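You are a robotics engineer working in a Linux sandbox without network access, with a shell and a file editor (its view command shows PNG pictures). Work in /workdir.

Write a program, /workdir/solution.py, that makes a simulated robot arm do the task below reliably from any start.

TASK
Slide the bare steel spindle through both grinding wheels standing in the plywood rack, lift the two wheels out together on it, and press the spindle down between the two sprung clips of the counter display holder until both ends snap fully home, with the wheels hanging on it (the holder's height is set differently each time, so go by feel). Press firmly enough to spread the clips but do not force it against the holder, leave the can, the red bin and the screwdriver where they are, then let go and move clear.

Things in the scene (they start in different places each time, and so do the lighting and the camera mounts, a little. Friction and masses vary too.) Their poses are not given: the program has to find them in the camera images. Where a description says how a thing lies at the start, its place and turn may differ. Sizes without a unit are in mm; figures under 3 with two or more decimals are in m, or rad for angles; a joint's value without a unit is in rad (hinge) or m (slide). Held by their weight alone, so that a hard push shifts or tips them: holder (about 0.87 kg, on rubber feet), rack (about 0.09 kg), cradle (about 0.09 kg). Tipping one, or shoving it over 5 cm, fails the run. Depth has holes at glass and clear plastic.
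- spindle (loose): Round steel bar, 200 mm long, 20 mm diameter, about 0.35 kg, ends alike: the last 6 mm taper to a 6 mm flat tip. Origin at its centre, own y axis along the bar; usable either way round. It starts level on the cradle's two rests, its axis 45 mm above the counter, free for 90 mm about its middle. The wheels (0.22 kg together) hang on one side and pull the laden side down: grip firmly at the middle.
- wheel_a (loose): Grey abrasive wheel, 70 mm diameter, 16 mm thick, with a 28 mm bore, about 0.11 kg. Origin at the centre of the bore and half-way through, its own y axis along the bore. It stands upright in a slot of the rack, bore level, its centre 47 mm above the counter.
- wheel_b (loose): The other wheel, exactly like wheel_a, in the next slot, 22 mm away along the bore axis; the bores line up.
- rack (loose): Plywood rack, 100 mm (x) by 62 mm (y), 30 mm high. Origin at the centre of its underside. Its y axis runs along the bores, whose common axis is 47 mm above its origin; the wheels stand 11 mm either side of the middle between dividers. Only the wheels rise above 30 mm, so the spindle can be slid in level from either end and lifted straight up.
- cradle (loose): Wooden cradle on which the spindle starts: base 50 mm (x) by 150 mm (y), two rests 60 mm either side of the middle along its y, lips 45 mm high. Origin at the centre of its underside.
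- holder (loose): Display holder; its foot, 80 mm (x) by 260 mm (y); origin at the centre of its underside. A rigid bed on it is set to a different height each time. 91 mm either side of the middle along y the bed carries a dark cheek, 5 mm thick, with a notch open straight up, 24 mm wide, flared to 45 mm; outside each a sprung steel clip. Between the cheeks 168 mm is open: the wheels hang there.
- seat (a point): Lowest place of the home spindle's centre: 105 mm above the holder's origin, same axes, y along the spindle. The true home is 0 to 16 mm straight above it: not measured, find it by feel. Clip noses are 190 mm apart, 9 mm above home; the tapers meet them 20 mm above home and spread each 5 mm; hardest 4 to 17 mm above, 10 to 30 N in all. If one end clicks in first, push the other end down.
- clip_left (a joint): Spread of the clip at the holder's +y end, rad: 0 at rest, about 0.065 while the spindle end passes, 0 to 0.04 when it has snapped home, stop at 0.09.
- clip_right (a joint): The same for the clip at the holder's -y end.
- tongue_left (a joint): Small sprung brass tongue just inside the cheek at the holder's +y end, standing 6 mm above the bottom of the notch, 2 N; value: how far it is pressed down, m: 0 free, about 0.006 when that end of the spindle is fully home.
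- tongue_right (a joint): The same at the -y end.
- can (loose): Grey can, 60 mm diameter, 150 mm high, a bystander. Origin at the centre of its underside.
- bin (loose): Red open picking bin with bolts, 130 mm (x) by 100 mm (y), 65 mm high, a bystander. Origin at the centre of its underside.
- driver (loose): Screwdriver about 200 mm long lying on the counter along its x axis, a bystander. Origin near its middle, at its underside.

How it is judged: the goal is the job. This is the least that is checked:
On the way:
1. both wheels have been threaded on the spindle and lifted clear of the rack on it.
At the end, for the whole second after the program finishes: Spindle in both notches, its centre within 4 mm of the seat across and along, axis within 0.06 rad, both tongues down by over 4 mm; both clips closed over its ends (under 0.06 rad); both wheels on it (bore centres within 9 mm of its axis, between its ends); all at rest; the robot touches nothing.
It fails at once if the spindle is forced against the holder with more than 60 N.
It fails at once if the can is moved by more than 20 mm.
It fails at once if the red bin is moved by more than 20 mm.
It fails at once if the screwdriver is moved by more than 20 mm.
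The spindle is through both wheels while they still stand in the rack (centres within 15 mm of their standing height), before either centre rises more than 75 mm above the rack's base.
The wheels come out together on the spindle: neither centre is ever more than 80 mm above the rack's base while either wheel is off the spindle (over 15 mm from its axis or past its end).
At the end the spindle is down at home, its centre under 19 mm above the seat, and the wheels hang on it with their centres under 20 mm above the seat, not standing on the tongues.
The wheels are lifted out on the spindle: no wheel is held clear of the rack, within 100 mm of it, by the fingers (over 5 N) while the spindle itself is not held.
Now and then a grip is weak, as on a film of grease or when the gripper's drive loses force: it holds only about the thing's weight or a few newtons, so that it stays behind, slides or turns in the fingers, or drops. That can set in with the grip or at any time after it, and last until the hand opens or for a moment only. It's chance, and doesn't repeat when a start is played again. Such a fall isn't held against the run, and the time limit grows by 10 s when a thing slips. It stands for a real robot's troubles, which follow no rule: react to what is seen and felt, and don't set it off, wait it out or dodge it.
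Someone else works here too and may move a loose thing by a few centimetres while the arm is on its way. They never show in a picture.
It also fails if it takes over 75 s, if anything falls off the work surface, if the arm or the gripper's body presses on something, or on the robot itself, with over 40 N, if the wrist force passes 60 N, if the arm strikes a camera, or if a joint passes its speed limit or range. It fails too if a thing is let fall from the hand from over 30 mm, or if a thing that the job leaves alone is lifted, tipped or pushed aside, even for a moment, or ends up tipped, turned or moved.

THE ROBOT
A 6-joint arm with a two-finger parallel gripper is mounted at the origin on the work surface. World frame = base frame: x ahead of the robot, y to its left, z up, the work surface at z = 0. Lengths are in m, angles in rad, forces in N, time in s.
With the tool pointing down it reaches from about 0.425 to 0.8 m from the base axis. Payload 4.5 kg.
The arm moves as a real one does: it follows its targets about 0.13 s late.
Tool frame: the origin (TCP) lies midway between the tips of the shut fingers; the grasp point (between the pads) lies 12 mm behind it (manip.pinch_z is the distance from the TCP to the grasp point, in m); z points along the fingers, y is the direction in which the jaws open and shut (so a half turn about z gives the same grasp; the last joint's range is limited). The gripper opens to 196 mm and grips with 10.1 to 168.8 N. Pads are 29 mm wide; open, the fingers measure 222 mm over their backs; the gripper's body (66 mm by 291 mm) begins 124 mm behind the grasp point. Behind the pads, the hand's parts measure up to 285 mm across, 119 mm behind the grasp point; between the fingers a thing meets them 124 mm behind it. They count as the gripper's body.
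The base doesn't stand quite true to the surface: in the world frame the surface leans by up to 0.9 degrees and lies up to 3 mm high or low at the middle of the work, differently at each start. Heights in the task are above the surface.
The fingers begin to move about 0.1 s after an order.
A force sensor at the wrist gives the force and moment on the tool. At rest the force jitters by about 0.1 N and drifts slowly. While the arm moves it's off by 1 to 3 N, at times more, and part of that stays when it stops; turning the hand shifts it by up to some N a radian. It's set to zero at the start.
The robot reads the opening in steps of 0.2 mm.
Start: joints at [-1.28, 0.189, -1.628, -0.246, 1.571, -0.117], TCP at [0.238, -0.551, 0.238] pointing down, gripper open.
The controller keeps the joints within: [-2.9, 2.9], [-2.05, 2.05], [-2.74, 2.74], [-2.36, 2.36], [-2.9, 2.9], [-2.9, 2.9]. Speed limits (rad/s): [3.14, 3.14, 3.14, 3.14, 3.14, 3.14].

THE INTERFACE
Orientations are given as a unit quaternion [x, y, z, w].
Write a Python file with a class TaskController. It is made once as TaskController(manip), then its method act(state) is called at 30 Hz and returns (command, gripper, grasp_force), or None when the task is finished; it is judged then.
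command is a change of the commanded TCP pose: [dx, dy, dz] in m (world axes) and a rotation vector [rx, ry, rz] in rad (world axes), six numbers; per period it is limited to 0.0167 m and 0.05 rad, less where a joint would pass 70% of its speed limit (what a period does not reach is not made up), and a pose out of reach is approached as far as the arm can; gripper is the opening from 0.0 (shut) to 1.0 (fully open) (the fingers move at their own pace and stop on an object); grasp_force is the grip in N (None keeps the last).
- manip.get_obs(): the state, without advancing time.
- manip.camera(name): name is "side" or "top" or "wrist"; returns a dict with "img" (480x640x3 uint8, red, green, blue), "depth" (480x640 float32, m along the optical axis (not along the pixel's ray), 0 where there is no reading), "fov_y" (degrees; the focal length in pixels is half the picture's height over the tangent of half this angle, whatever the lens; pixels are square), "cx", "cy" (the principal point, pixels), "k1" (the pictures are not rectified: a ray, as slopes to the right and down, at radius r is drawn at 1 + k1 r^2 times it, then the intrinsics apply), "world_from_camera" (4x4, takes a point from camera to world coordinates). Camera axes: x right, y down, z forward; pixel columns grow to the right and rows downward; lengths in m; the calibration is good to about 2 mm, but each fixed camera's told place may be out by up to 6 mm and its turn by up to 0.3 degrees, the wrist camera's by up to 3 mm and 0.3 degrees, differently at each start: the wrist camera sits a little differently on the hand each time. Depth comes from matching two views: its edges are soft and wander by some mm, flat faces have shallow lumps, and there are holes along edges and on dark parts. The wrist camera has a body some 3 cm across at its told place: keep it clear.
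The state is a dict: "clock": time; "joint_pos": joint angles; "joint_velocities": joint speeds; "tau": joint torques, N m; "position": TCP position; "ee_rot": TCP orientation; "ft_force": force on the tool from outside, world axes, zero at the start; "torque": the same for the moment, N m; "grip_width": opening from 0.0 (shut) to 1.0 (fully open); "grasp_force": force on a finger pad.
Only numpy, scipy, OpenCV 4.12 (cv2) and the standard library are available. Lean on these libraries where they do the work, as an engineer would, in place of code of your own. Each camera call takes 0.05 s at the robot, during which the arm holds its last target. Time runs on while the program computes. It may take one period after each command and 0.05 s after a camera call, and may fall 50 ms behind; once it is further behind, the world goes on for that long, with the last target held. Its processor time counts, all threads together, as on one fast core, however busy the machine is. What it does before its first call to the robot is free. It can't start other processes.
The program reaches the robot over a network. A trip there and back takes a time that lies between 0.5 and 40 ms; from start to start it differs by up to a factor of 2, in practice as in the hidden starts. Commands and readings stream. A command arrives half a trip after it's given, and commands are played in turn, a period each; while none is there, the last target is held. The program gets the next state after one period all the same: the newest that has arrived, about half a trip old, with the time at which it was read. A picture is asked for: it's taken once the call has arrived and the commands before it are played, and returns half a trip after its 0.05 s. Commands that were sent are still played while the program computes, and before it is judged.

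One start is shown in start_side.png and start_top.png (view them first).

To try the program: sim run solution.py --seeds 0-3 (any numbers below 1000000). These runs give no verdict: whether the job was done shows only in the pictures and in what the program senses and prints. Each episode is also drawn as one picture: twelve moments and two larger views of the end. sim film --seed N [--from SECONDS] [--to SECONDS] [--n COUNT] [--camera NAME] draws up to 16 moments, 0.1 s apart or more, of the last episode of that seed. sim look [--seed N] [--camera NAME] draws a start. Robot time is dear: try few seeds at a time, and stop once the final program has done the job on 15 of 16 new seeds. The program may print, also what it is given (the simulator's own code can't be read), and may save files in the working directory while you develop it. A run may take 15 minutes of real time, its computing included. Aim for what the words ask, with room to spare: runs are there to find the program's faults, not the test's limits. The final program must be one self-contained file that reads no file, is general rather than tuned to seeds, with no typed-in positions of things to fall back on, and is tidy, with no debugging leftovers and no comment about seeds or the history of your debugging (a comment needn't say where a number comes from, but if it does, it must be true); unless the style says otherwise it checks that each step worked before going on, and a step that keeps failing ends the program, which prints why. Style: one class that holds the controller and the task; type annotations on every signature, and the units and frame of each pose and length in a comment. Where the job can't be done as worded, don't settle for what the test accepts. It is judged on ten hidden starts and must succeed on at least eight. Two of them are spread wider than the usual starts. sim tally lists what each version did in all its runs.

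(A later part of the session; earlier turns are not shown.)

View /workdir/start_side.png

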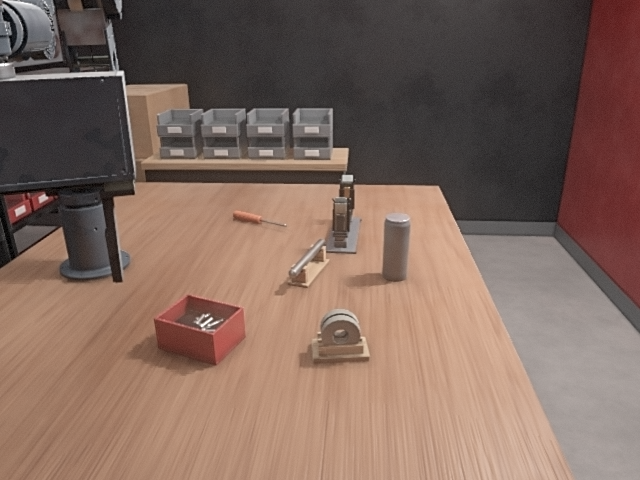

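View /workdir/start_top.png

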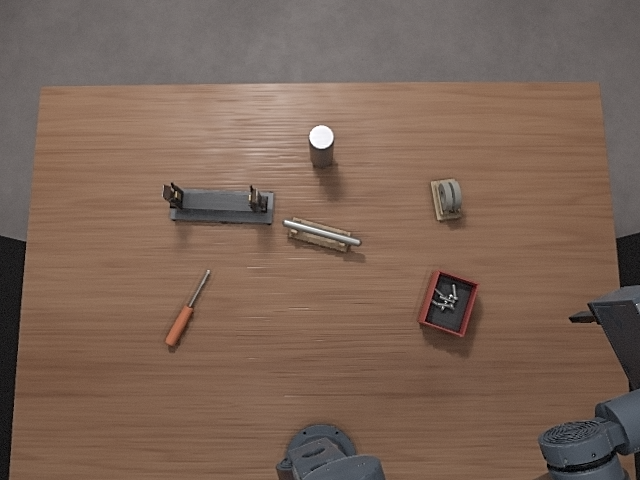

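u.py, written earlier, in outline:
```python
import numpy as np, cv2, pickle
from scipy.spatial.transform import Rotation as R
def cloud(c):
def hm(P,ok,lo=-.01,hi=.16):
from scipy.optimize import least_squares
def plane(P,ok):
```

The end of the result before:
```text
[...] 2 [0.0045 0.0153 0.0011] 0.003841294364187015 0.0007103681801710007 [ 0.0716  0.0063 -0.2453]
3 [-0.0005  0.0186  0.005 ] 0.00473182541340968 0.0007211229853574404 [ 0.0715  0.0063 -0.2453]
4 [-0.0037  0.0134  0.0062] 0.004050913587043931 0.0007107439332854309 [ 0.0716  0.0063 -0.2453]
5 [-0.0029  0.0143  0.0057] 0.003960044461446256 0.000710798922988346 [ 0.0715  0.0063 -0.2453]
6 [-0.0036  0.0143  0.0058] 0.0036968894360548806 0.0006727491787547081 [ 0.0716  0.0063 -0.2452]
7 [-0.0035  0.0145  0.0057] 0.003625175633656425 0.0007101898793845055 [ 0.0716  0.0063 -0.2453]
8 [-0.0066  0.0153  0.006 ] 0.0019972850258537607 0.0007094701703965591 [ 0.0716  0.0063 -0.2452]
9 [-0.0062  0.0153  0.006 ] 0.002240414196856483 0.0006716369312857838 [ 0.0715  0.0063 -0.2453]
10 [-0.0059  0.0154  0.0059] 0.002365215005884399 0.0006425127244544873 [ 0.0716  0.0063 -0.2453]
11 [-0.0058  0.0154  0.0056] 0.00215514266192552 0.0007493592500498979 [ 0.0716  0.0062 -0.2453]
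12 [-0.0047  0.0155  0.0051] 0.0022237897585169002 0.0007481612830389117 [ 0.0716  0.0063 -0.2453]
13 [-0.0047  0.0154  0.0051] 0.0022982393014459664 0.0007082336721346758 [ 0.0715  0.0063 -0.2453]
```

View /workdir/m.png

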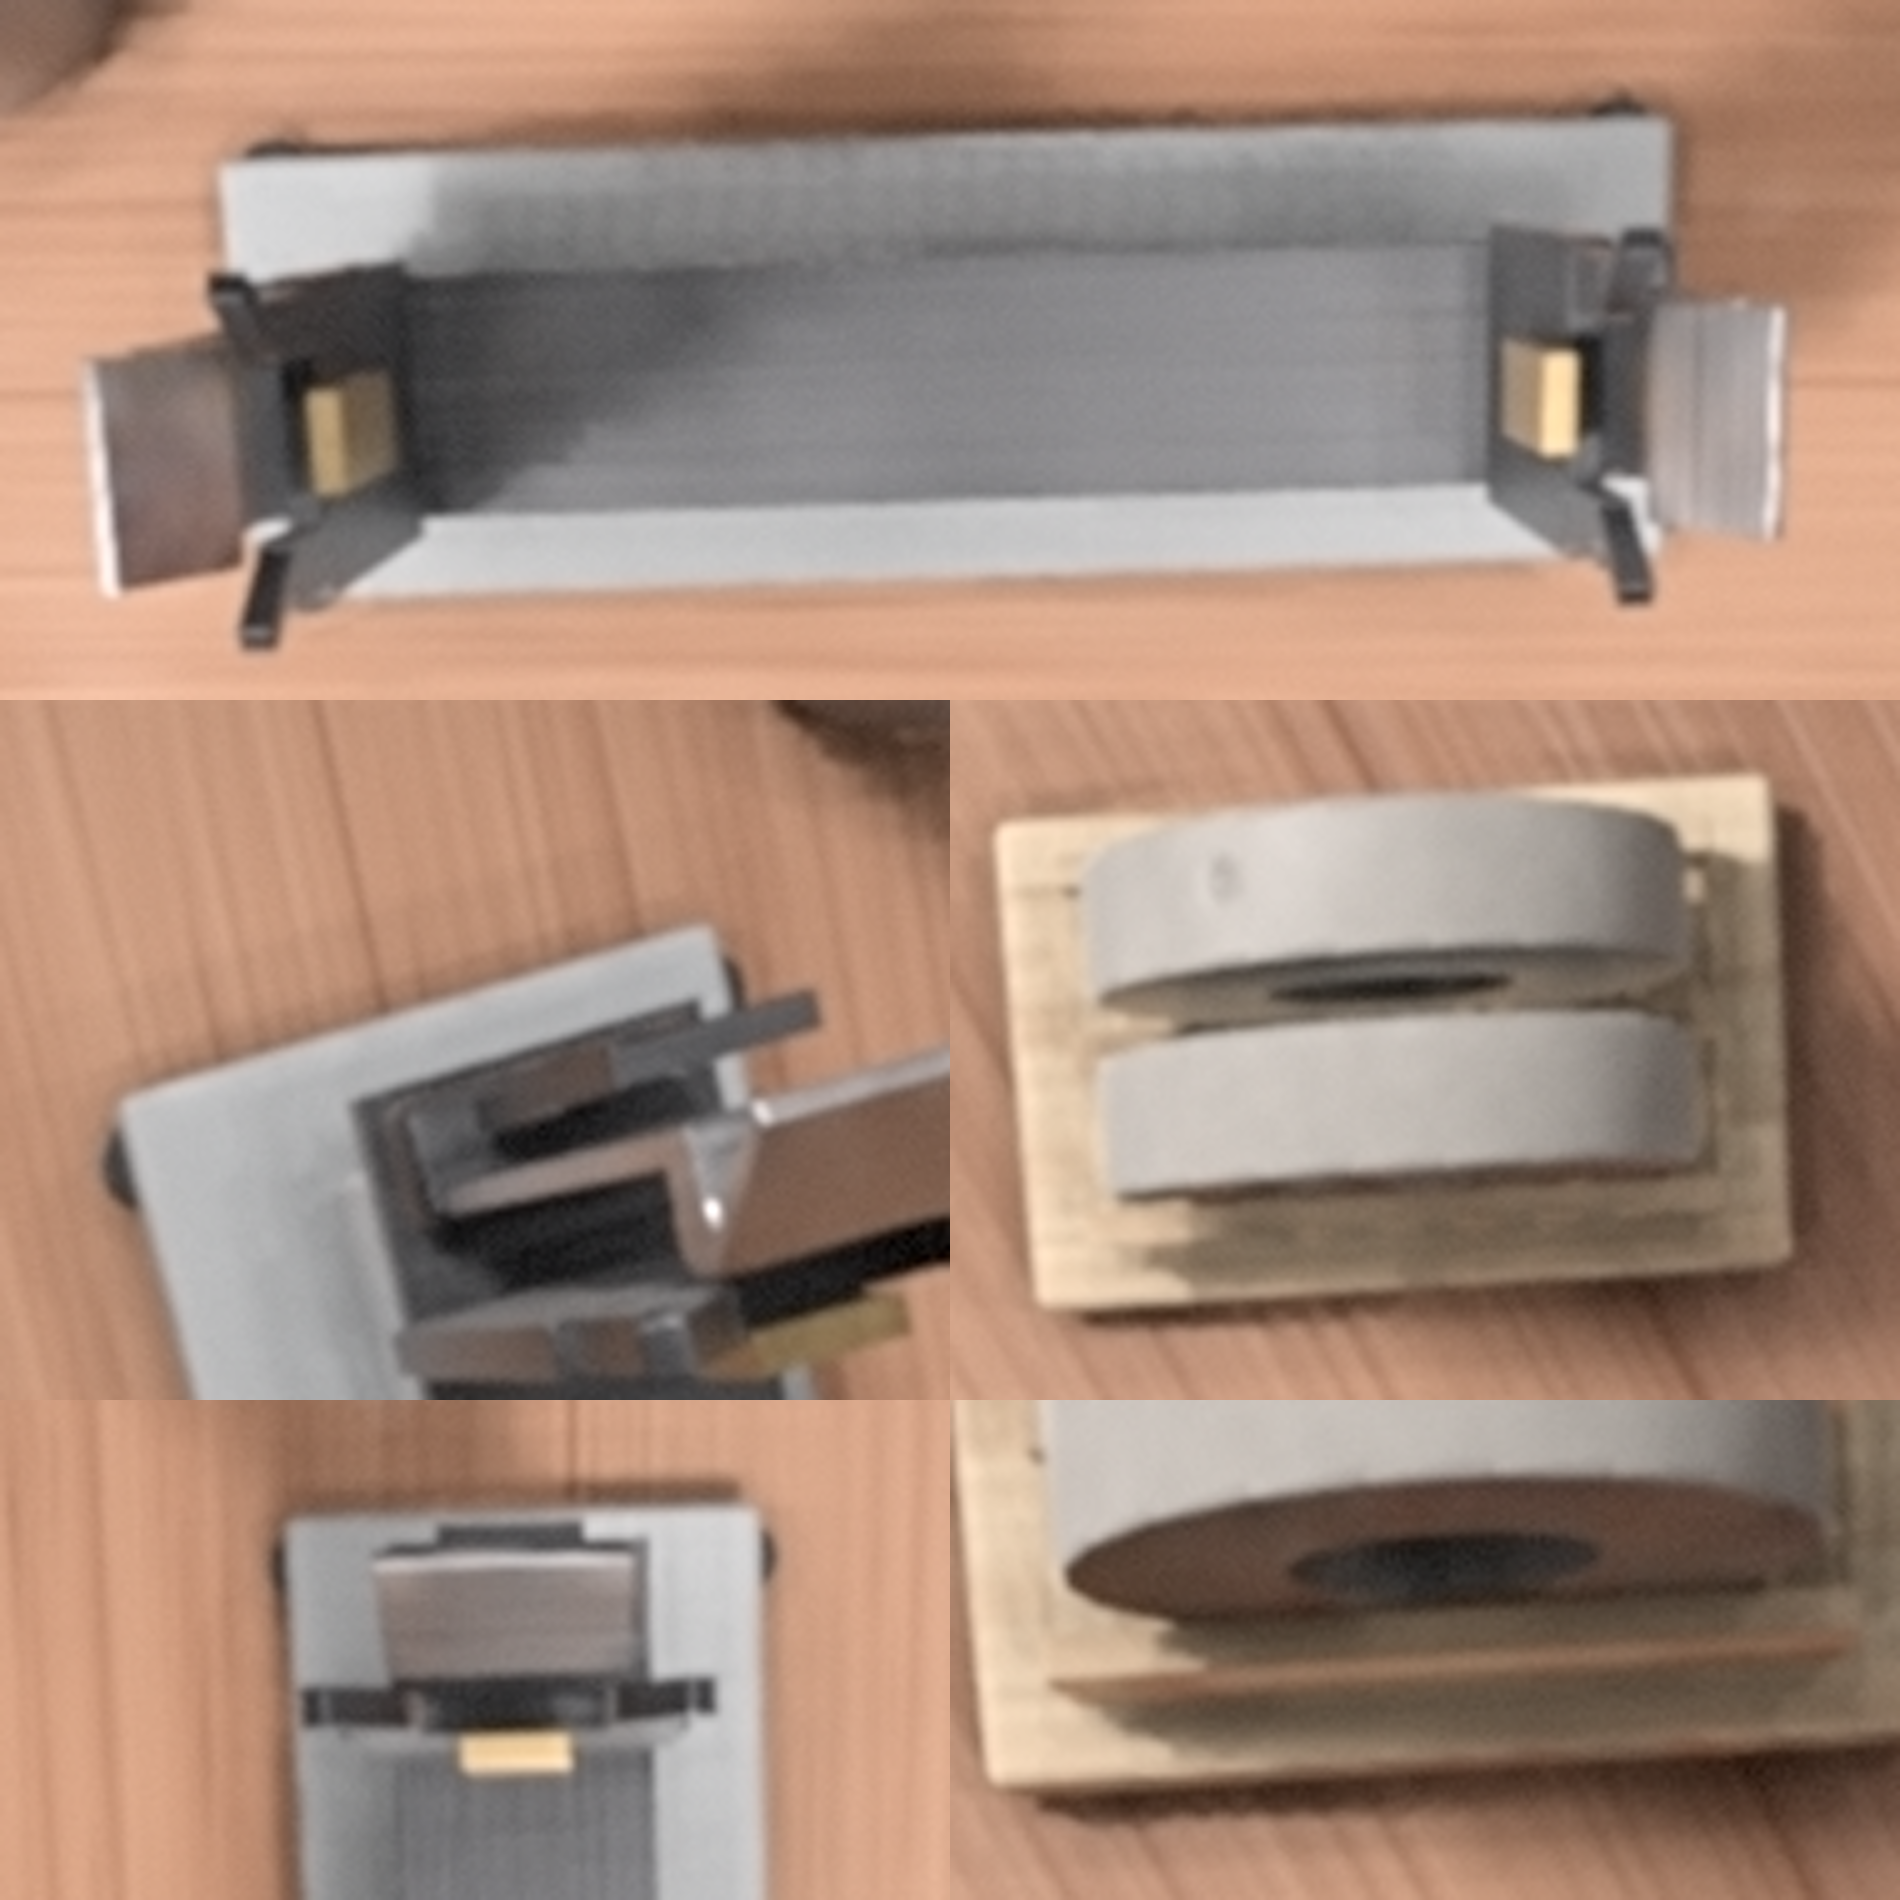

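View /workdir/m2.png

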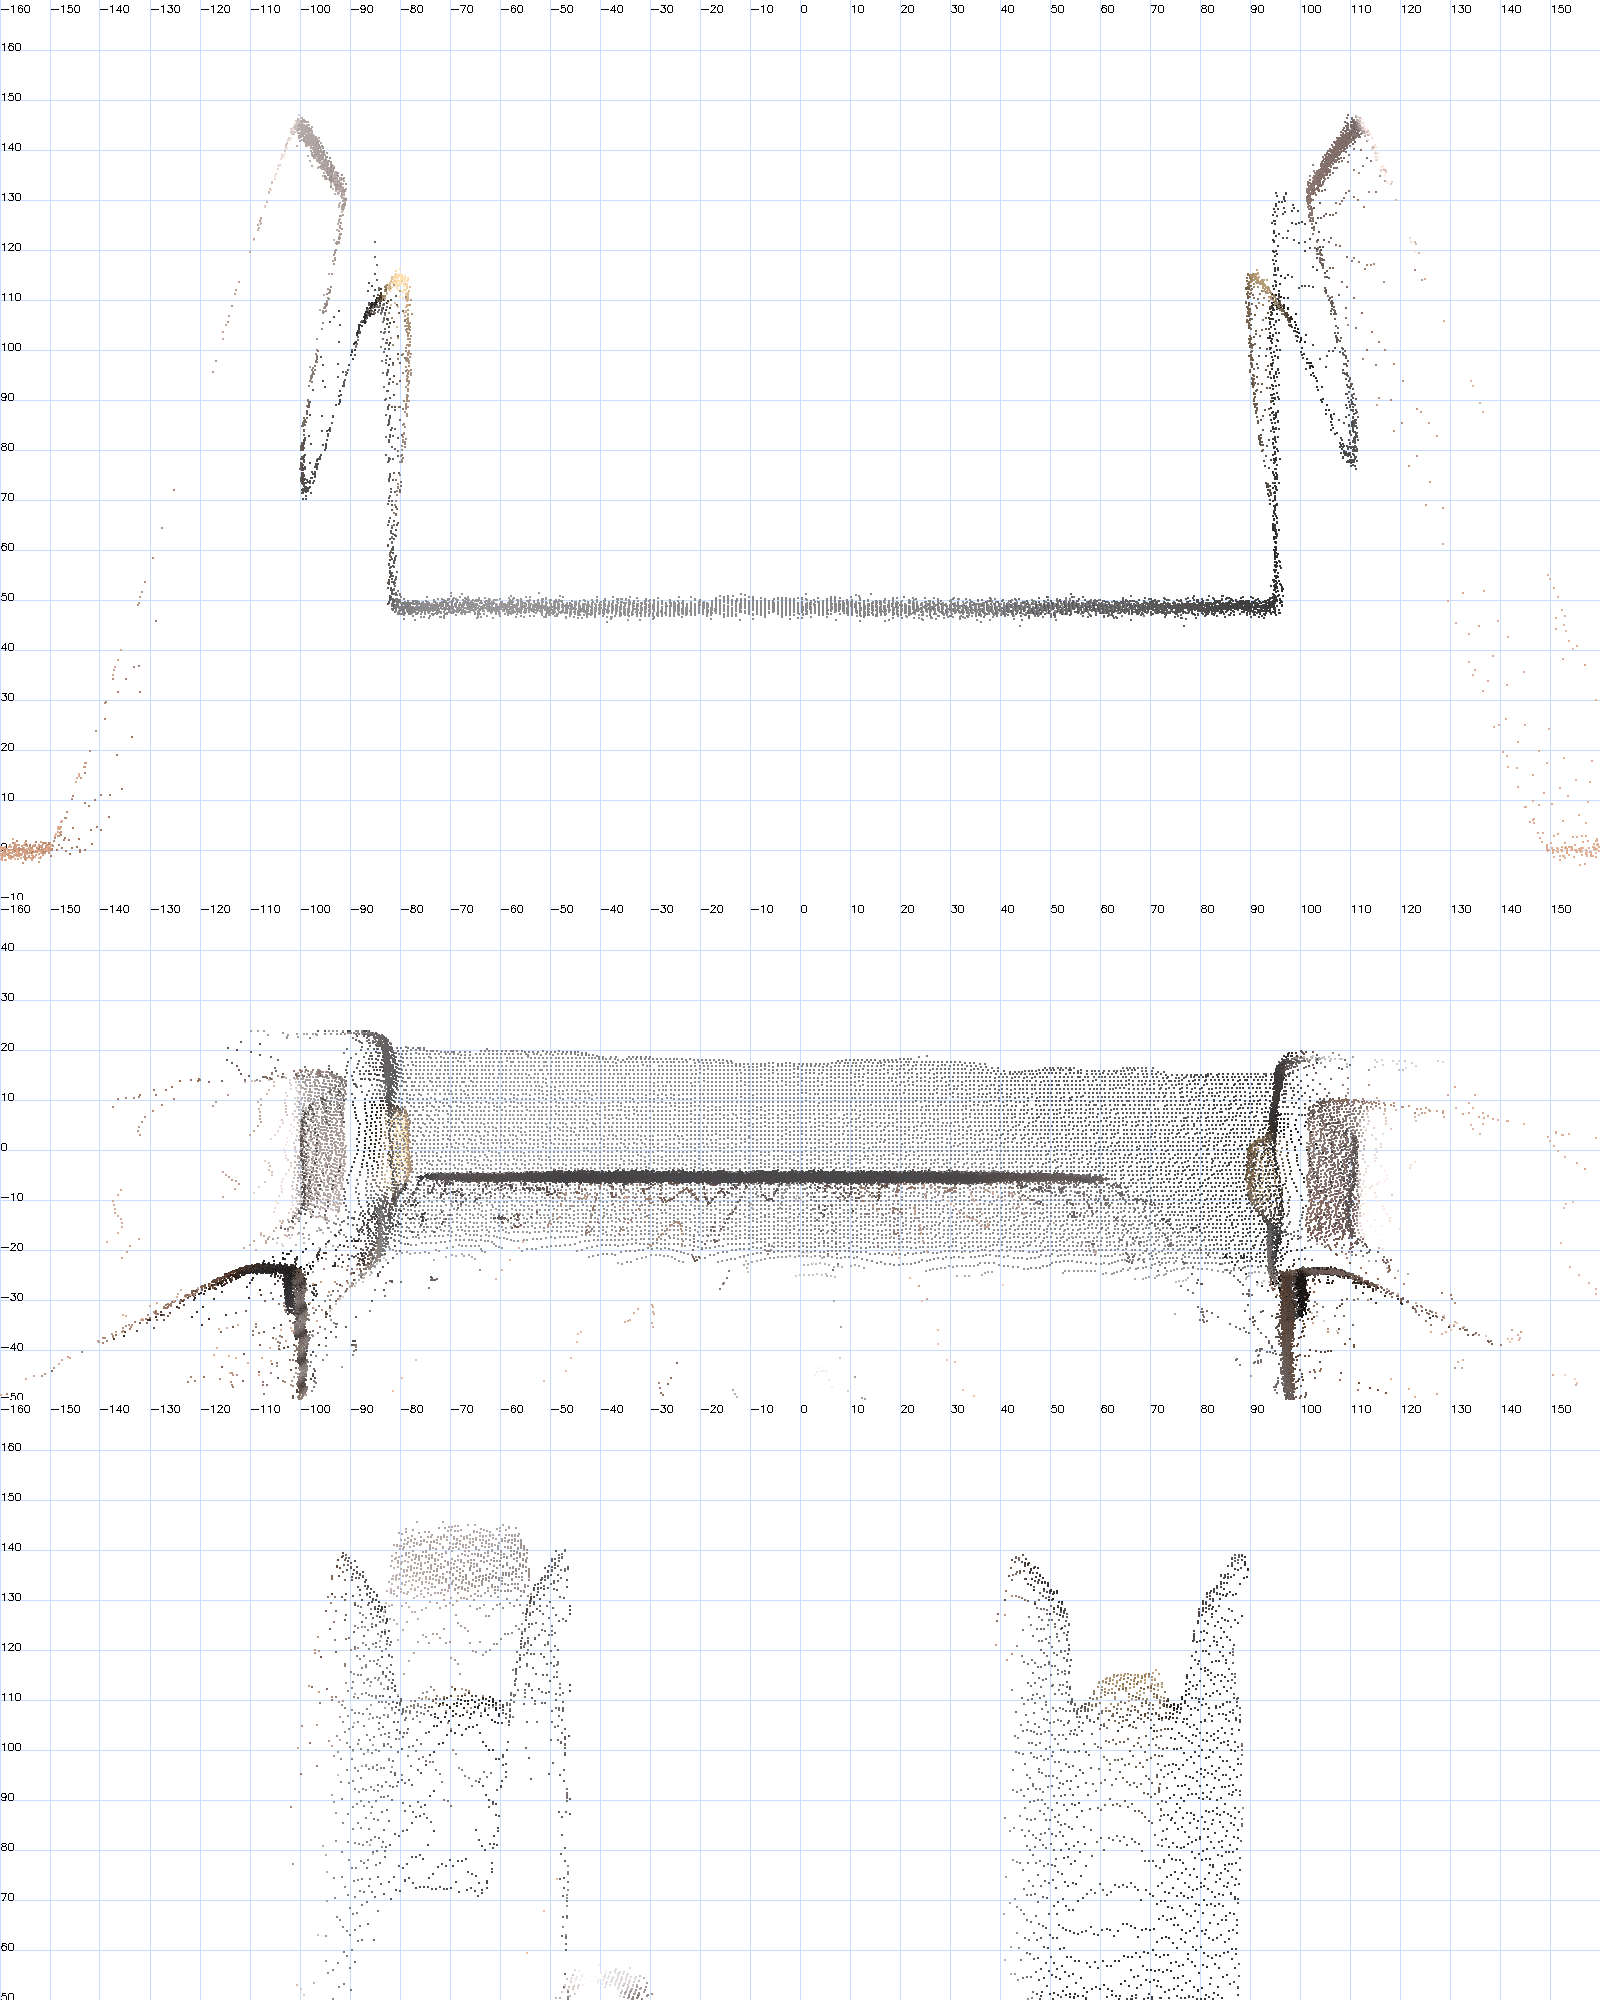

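```bash
cd /workdir; python3 -c "
from u import *
log,pics=pickle.load(open('data/p1.pkl','rb'))
def loc(i,c,yaw):
    P,ok=cloud(pics[i]);w,s=plane(P,ok);Q=P[ok];col=pics[i]['img'][ok][:,::-1]
    Q[:,2]-=Q[:,:2]@w[:2]+w[2];Q[:,:2]-=c
    return Q@R.from_euler('z',yaw).as_matrix(),col
ims=[]
Q,col=loc(2,[.655,-.171],1.59);k=(np.abs(Q[:,0]+.03)<.02);a=scat(Q[k,1],Q[k,2],col[k],(-.08,.08),(-.01,.09))
Q,col=loc(6,[.537,-.134],1.31);k=(np.abs(Q[:,0]-.02)<.015);b=scat(Q[k,1],Q[k,2],col[k],(-.08,.08),(-.01,.09));ims.append(np.hstack([a,b]))
k=(np.abs(Q[:,0]-.06)<.004);a=scat(Q[k,1],Q[k,2],col[k],(-.08,.08),(-.01,.09));k=(np.abs(Q[:,1]+.002)<.003);b=scat(Q[k,0],Q[k,2],col[k],(0,.16),(-.01,.09));ims.append(np.hstack([a,b]))
Q,col=loc(9,[.64,.2],1.11);k=(np.abs(Q[:,0])<.03);a=scat(Q[k,1],Q[k,2],col[k],(-.08,.08),(-.01,.09));k=(np.abs(Q[:,1])<.02);b=scat(Q[k,0],Q[k,2],col[k],(-.08,.08),(-.01,.09));ims.append(np.hstack([a,b]))
cv2.imwrite('m2.png',np.vstack(ims))
for s in log[300:345]: print(round(s['clock'],2),s['cmd']*1000,(s['position']-s['cmd'])*1000,s['ft_force'].round(1),s['torque'].round(2),round(s['grip_width'],3))
print([(round(s['clock'],2),round(s['grip_width'],2)) for s in log[258:300:2]])
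"
```

View /workdir/m2.png

View /workdir/pics/film_2_0.png

```text
10.38 [ 534.0181 -143.8228  117.5407] [ -6.1317 -26.047   45.7046] [-2.4 -4.6  0.8] [-0.19  0.11  0.05] 0.35
10.42 [ 535.232 -139.824  110.4  ] [ -5.8672 -24.8525  43.4005] [-2.3 -3.8  0.8] [-0.14  0.09  0.05] 0.35
10.45 [ 536.1739 -136.7212  104.8593] [ -5.4059 -22.7128  39.4276] [-2.3 -3.1 -0.8] [-0.1   0.07  0.04] 0.35
10.48 [ 536.7834 -134.7135  101.2741] [ -4.6825 -19.5933  33.7617] [-1.4 -3.5 -0.9] [-0.04  0.07  0.04] 0.35
10.52 [ 537. -134.  100.] [ -3.7075 -15.4741  26.4713] [-1.8 -3.3 -1.8] [-0.01  0.04  0.03] 0.35
10.55 [ 537. -134.  100.] [ -2.77   -11.1411  18.7846] [-1.4 -2.6 -2.2] [0.05 0.03 0.04] 0.35
10.58 [ 537. -134.  100.] [-2.1258 -7.595  12.4576] [-1.8 -2.2 -3. ] [0.1  0.04 0.05] 0.35
10.62 [ 537. -134.  100.] [-1.7129 -4.9146  7.7468] [-1.6 -2.4 -3.6] [0.1  0.05 0.05] 0.35
10.65 [ 537. -134.  100.] [-1.3932 -3.1596  4.6759] [-1.9 -2.7 -2.6] [0.05 0.08 0.04] 0.35
10.68 [ 537. -134.  100.] [-1.0296 -2.1166  2.9456] [-2.  -3.  -1.4] [-0.    0.09  0.05] 0.35
10.72 [ 537. -134.  100.] [-0.6037 -1.5488  2.1198] [-2.1 -3.4 -0.6] [-0.05  0.08  0.04] 0.35
10.75 [ 537. -134.  100.] [-0.184  -1.318   1.8204] [-2.3 -3.7 -0.1] [-0.08  0.08  0.05] 0.35
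10.78 [ 537. -134.  100.] [ 0.0981 -1.2209  1.6788] [-2.4 -3.9  0.1] [-0.1   0.08  0.05] 0.35
10.82 [ 537. -134.  100.] [ 0.3553 -1.1546  1.6983] [-2.3 -3.9  0.2] [-0.1   0.09  0.04] 0.35
10.85 [ 537. -134.  100.] [ 0.4213 -1.0406  1.5894] [-2.3 -3.9  0.2] [-0.11  0.09  0.04] 0.35
10.88 [ 537. -134.  100.] [ 0.464  -0.9799  1.5116] [-2.3 -3.9  0.4] [-0.11  0.1   0.05] 0.35
10.92 [ 537. -134.  100.] [ 0.4515 -0.9673  1.4204] [-2.2 -3.9  0.2] [-0.11  0.1   0.04] 0.35
10.95 [ 537.     -134.      101.2741] [ 0.415  -0.8904  0.0468] [-2.3 -3.9  0.2] [-0.11  0.09  0.04] 0.35
11.05 [ 537.     -134.      104.8593] [ 0.3332 -0.7087 -3.8234] [-2.2 -3.8  0.1] [-0.12  0.09  0.04] 0.35
11.08 [ 537.  -134.   110.4] [ 0.3275 -0.6907 -9.3654] [-2.3 -4.   0.1] [-0.12  0.09  0.04] 0.35
11.12 [ 537.     -134.      117.5407] [  0.1391  -0.5828 -16.5329] [-2.  -4.3 -1.3] [-0.14  0.02  0.05] 0.35
11.15 [ 537.     -134.      125.9259] [ -0.5026  -0.3448 -24.2918] [-2.6 -3.8 -3.4] [-0.11  0.1   0.04] 0.35
11.18 [ 537.  -134.   135.2] [ -1.0163  -0.1095 -31.4349] [-3.  -3.5 -4.3] [-0.1   0.13  0.04] 0.35
11.22 [ 537.     -134.      145.0074] [ -1.302    0.0107 -37.3894] [-3.1 -3.3 -4.5] [-0.1   0.12  0.04] 0.35
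11.25 [ 537.     -134.      154.9926] [ -1.313    0.0205 -41.8448] [-2.4 -3.5 -3.1] [-0.11  0.1   0.04] 0.35
11.28 [ 537.  -134.   164.8] [ -1.0693  -0.045  -44.5975] [-2.8 -3.9 -2.5] [-0.11  0.08  0.04] 0.35
11.32 [ 537.     -134.      174.0741] [ -0.8203  -0.1469 -45.7427] [-2.8 -4.4 -1.7] [-0.12  0.08  0.04] 0.35
11.35 [ 537.     -134.      182.4593] [ -0.4946  -0.2412 -45.2009] [-2.6 -4.1 -0.9] [-0.12  0.07  0.05] 0.35
11.38 [ 537.  -134.   189.6] [ -0.2038  -0.3758 -42.9958] [-2.3 -4.3 -0.5] [-0.12  0.07  0.04] 0.35
11.42 [ 537.     -134.      195.1407] [  0.0963  -0.466  -39.01  ] [-2.2 -4.9 -0.7] [-0.13  0.07  0.06] 0.35
11.45 [ 537.     -134.      198.7259] [  0.3838  -0.561  -33.2947] [-2.2 -4.4  0.2] [-0.12  0.08  0.04] 0.35
11.48 [ 537. -134.  200.] [  0.5893  -0.6429 -25.913 ] [-2.2 -3.8  1.1] [-0.12  0.08  0.05] 0.35
11.52 [ 537. -134.  200.] [  0.7484  -0.6999 -18.211 ] [-2.3 -4.1  2.1] [-0.11  0.08  0.04] 0.35
11.55 [ 537. -134.  200.] [  0.8849  -0.7235 -11.8276] [-2.3 -3.9  3.4] [-0.12  0.09  0.04] 0.35
11.58 [ 537. -134.  200.] [ 1.0137 -0.8075 -6.9953] [-2.3 -3.7  3.5] [-0.13  0.08  0.04] 0.35
11.62 [ 537. -134.  200.] [ 0.9819 -0.7452 -3.9351] [-2.3 -4.2  3.2] [-0.13  0.06  0.04] 0.35
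11.65 [ 537. -134.  200.] [ 0.7939 -0.7178 -2.1876] [-2.1 -3.9  2.4] [-0.13  0.09  0.04] 0.35
11.68 [ 537. -134.  200.] [ 0.5225 -0.5628 -1.348 ] [-2.2 -4.1  1.3] [-0.11  0.1   0.04] 0.35
11.72 [ 537. -134.  200.] [ 0.1733 -0.4667 -1.03  ] [-2.3 -4.   0.4] [-0.11  0.09  0.04] 0.35
11.75 [ 537. -134.  200.] [-0.0507 -0.3557 -0.9571] [-2.2 -4.1  0.1] [-0.11  0.09  0.03] 0.35
11.78 [ 537. -134.  200.] [-0.2197 -0.3161 -0.8886] [-2.1 -3.9 -0.1] [-0.11  0.09  0.04] 0.35
11.82 [ 537. -134.  200.] [-0.2994 -0.3284 -0.8123] [-2.2 -4.  -0.2] [-0.12  0.09  0.03] 0.35
11.85 [ 537. -134.  200.] [-0.292  -0.2832 -0.7413] [-2.2 -4.  -0. ] [-0.12  0.08  0.04] 0.35
11.88 [ 537. -134.  200.] [-0.2336 -0.2994 -0.5547] [-2.2 -4.  -0.2] [-0.12  0.09  0.04] 0.35
11.92 [ 537.1571 -133.3889  200.    ] [-0.387  -0.9219 -0.4416] [-2.  -3.9  0. ] [-0.12  0.08  0.04] 0.35
[(8.86, 1.0), (8.93, 1.0), (9.05, 1.0), (9.12, 1.0), (9.18, 0.97), (9.25, 0.9), (9.32, 0.83), (9.38, 0.76), (9.45, 0.68), (9.52, 0.61), (9.58, 0.53), (9.65, 0.46), (9.72, 0.38), (9.78, 0.36), (9.85, 0.35), (9.92, 0.35), (9.98, 0.35), (10.12, 0.35), (10.18, 0.35), (10.25, 0.35), (10.32, 0.35)]
```

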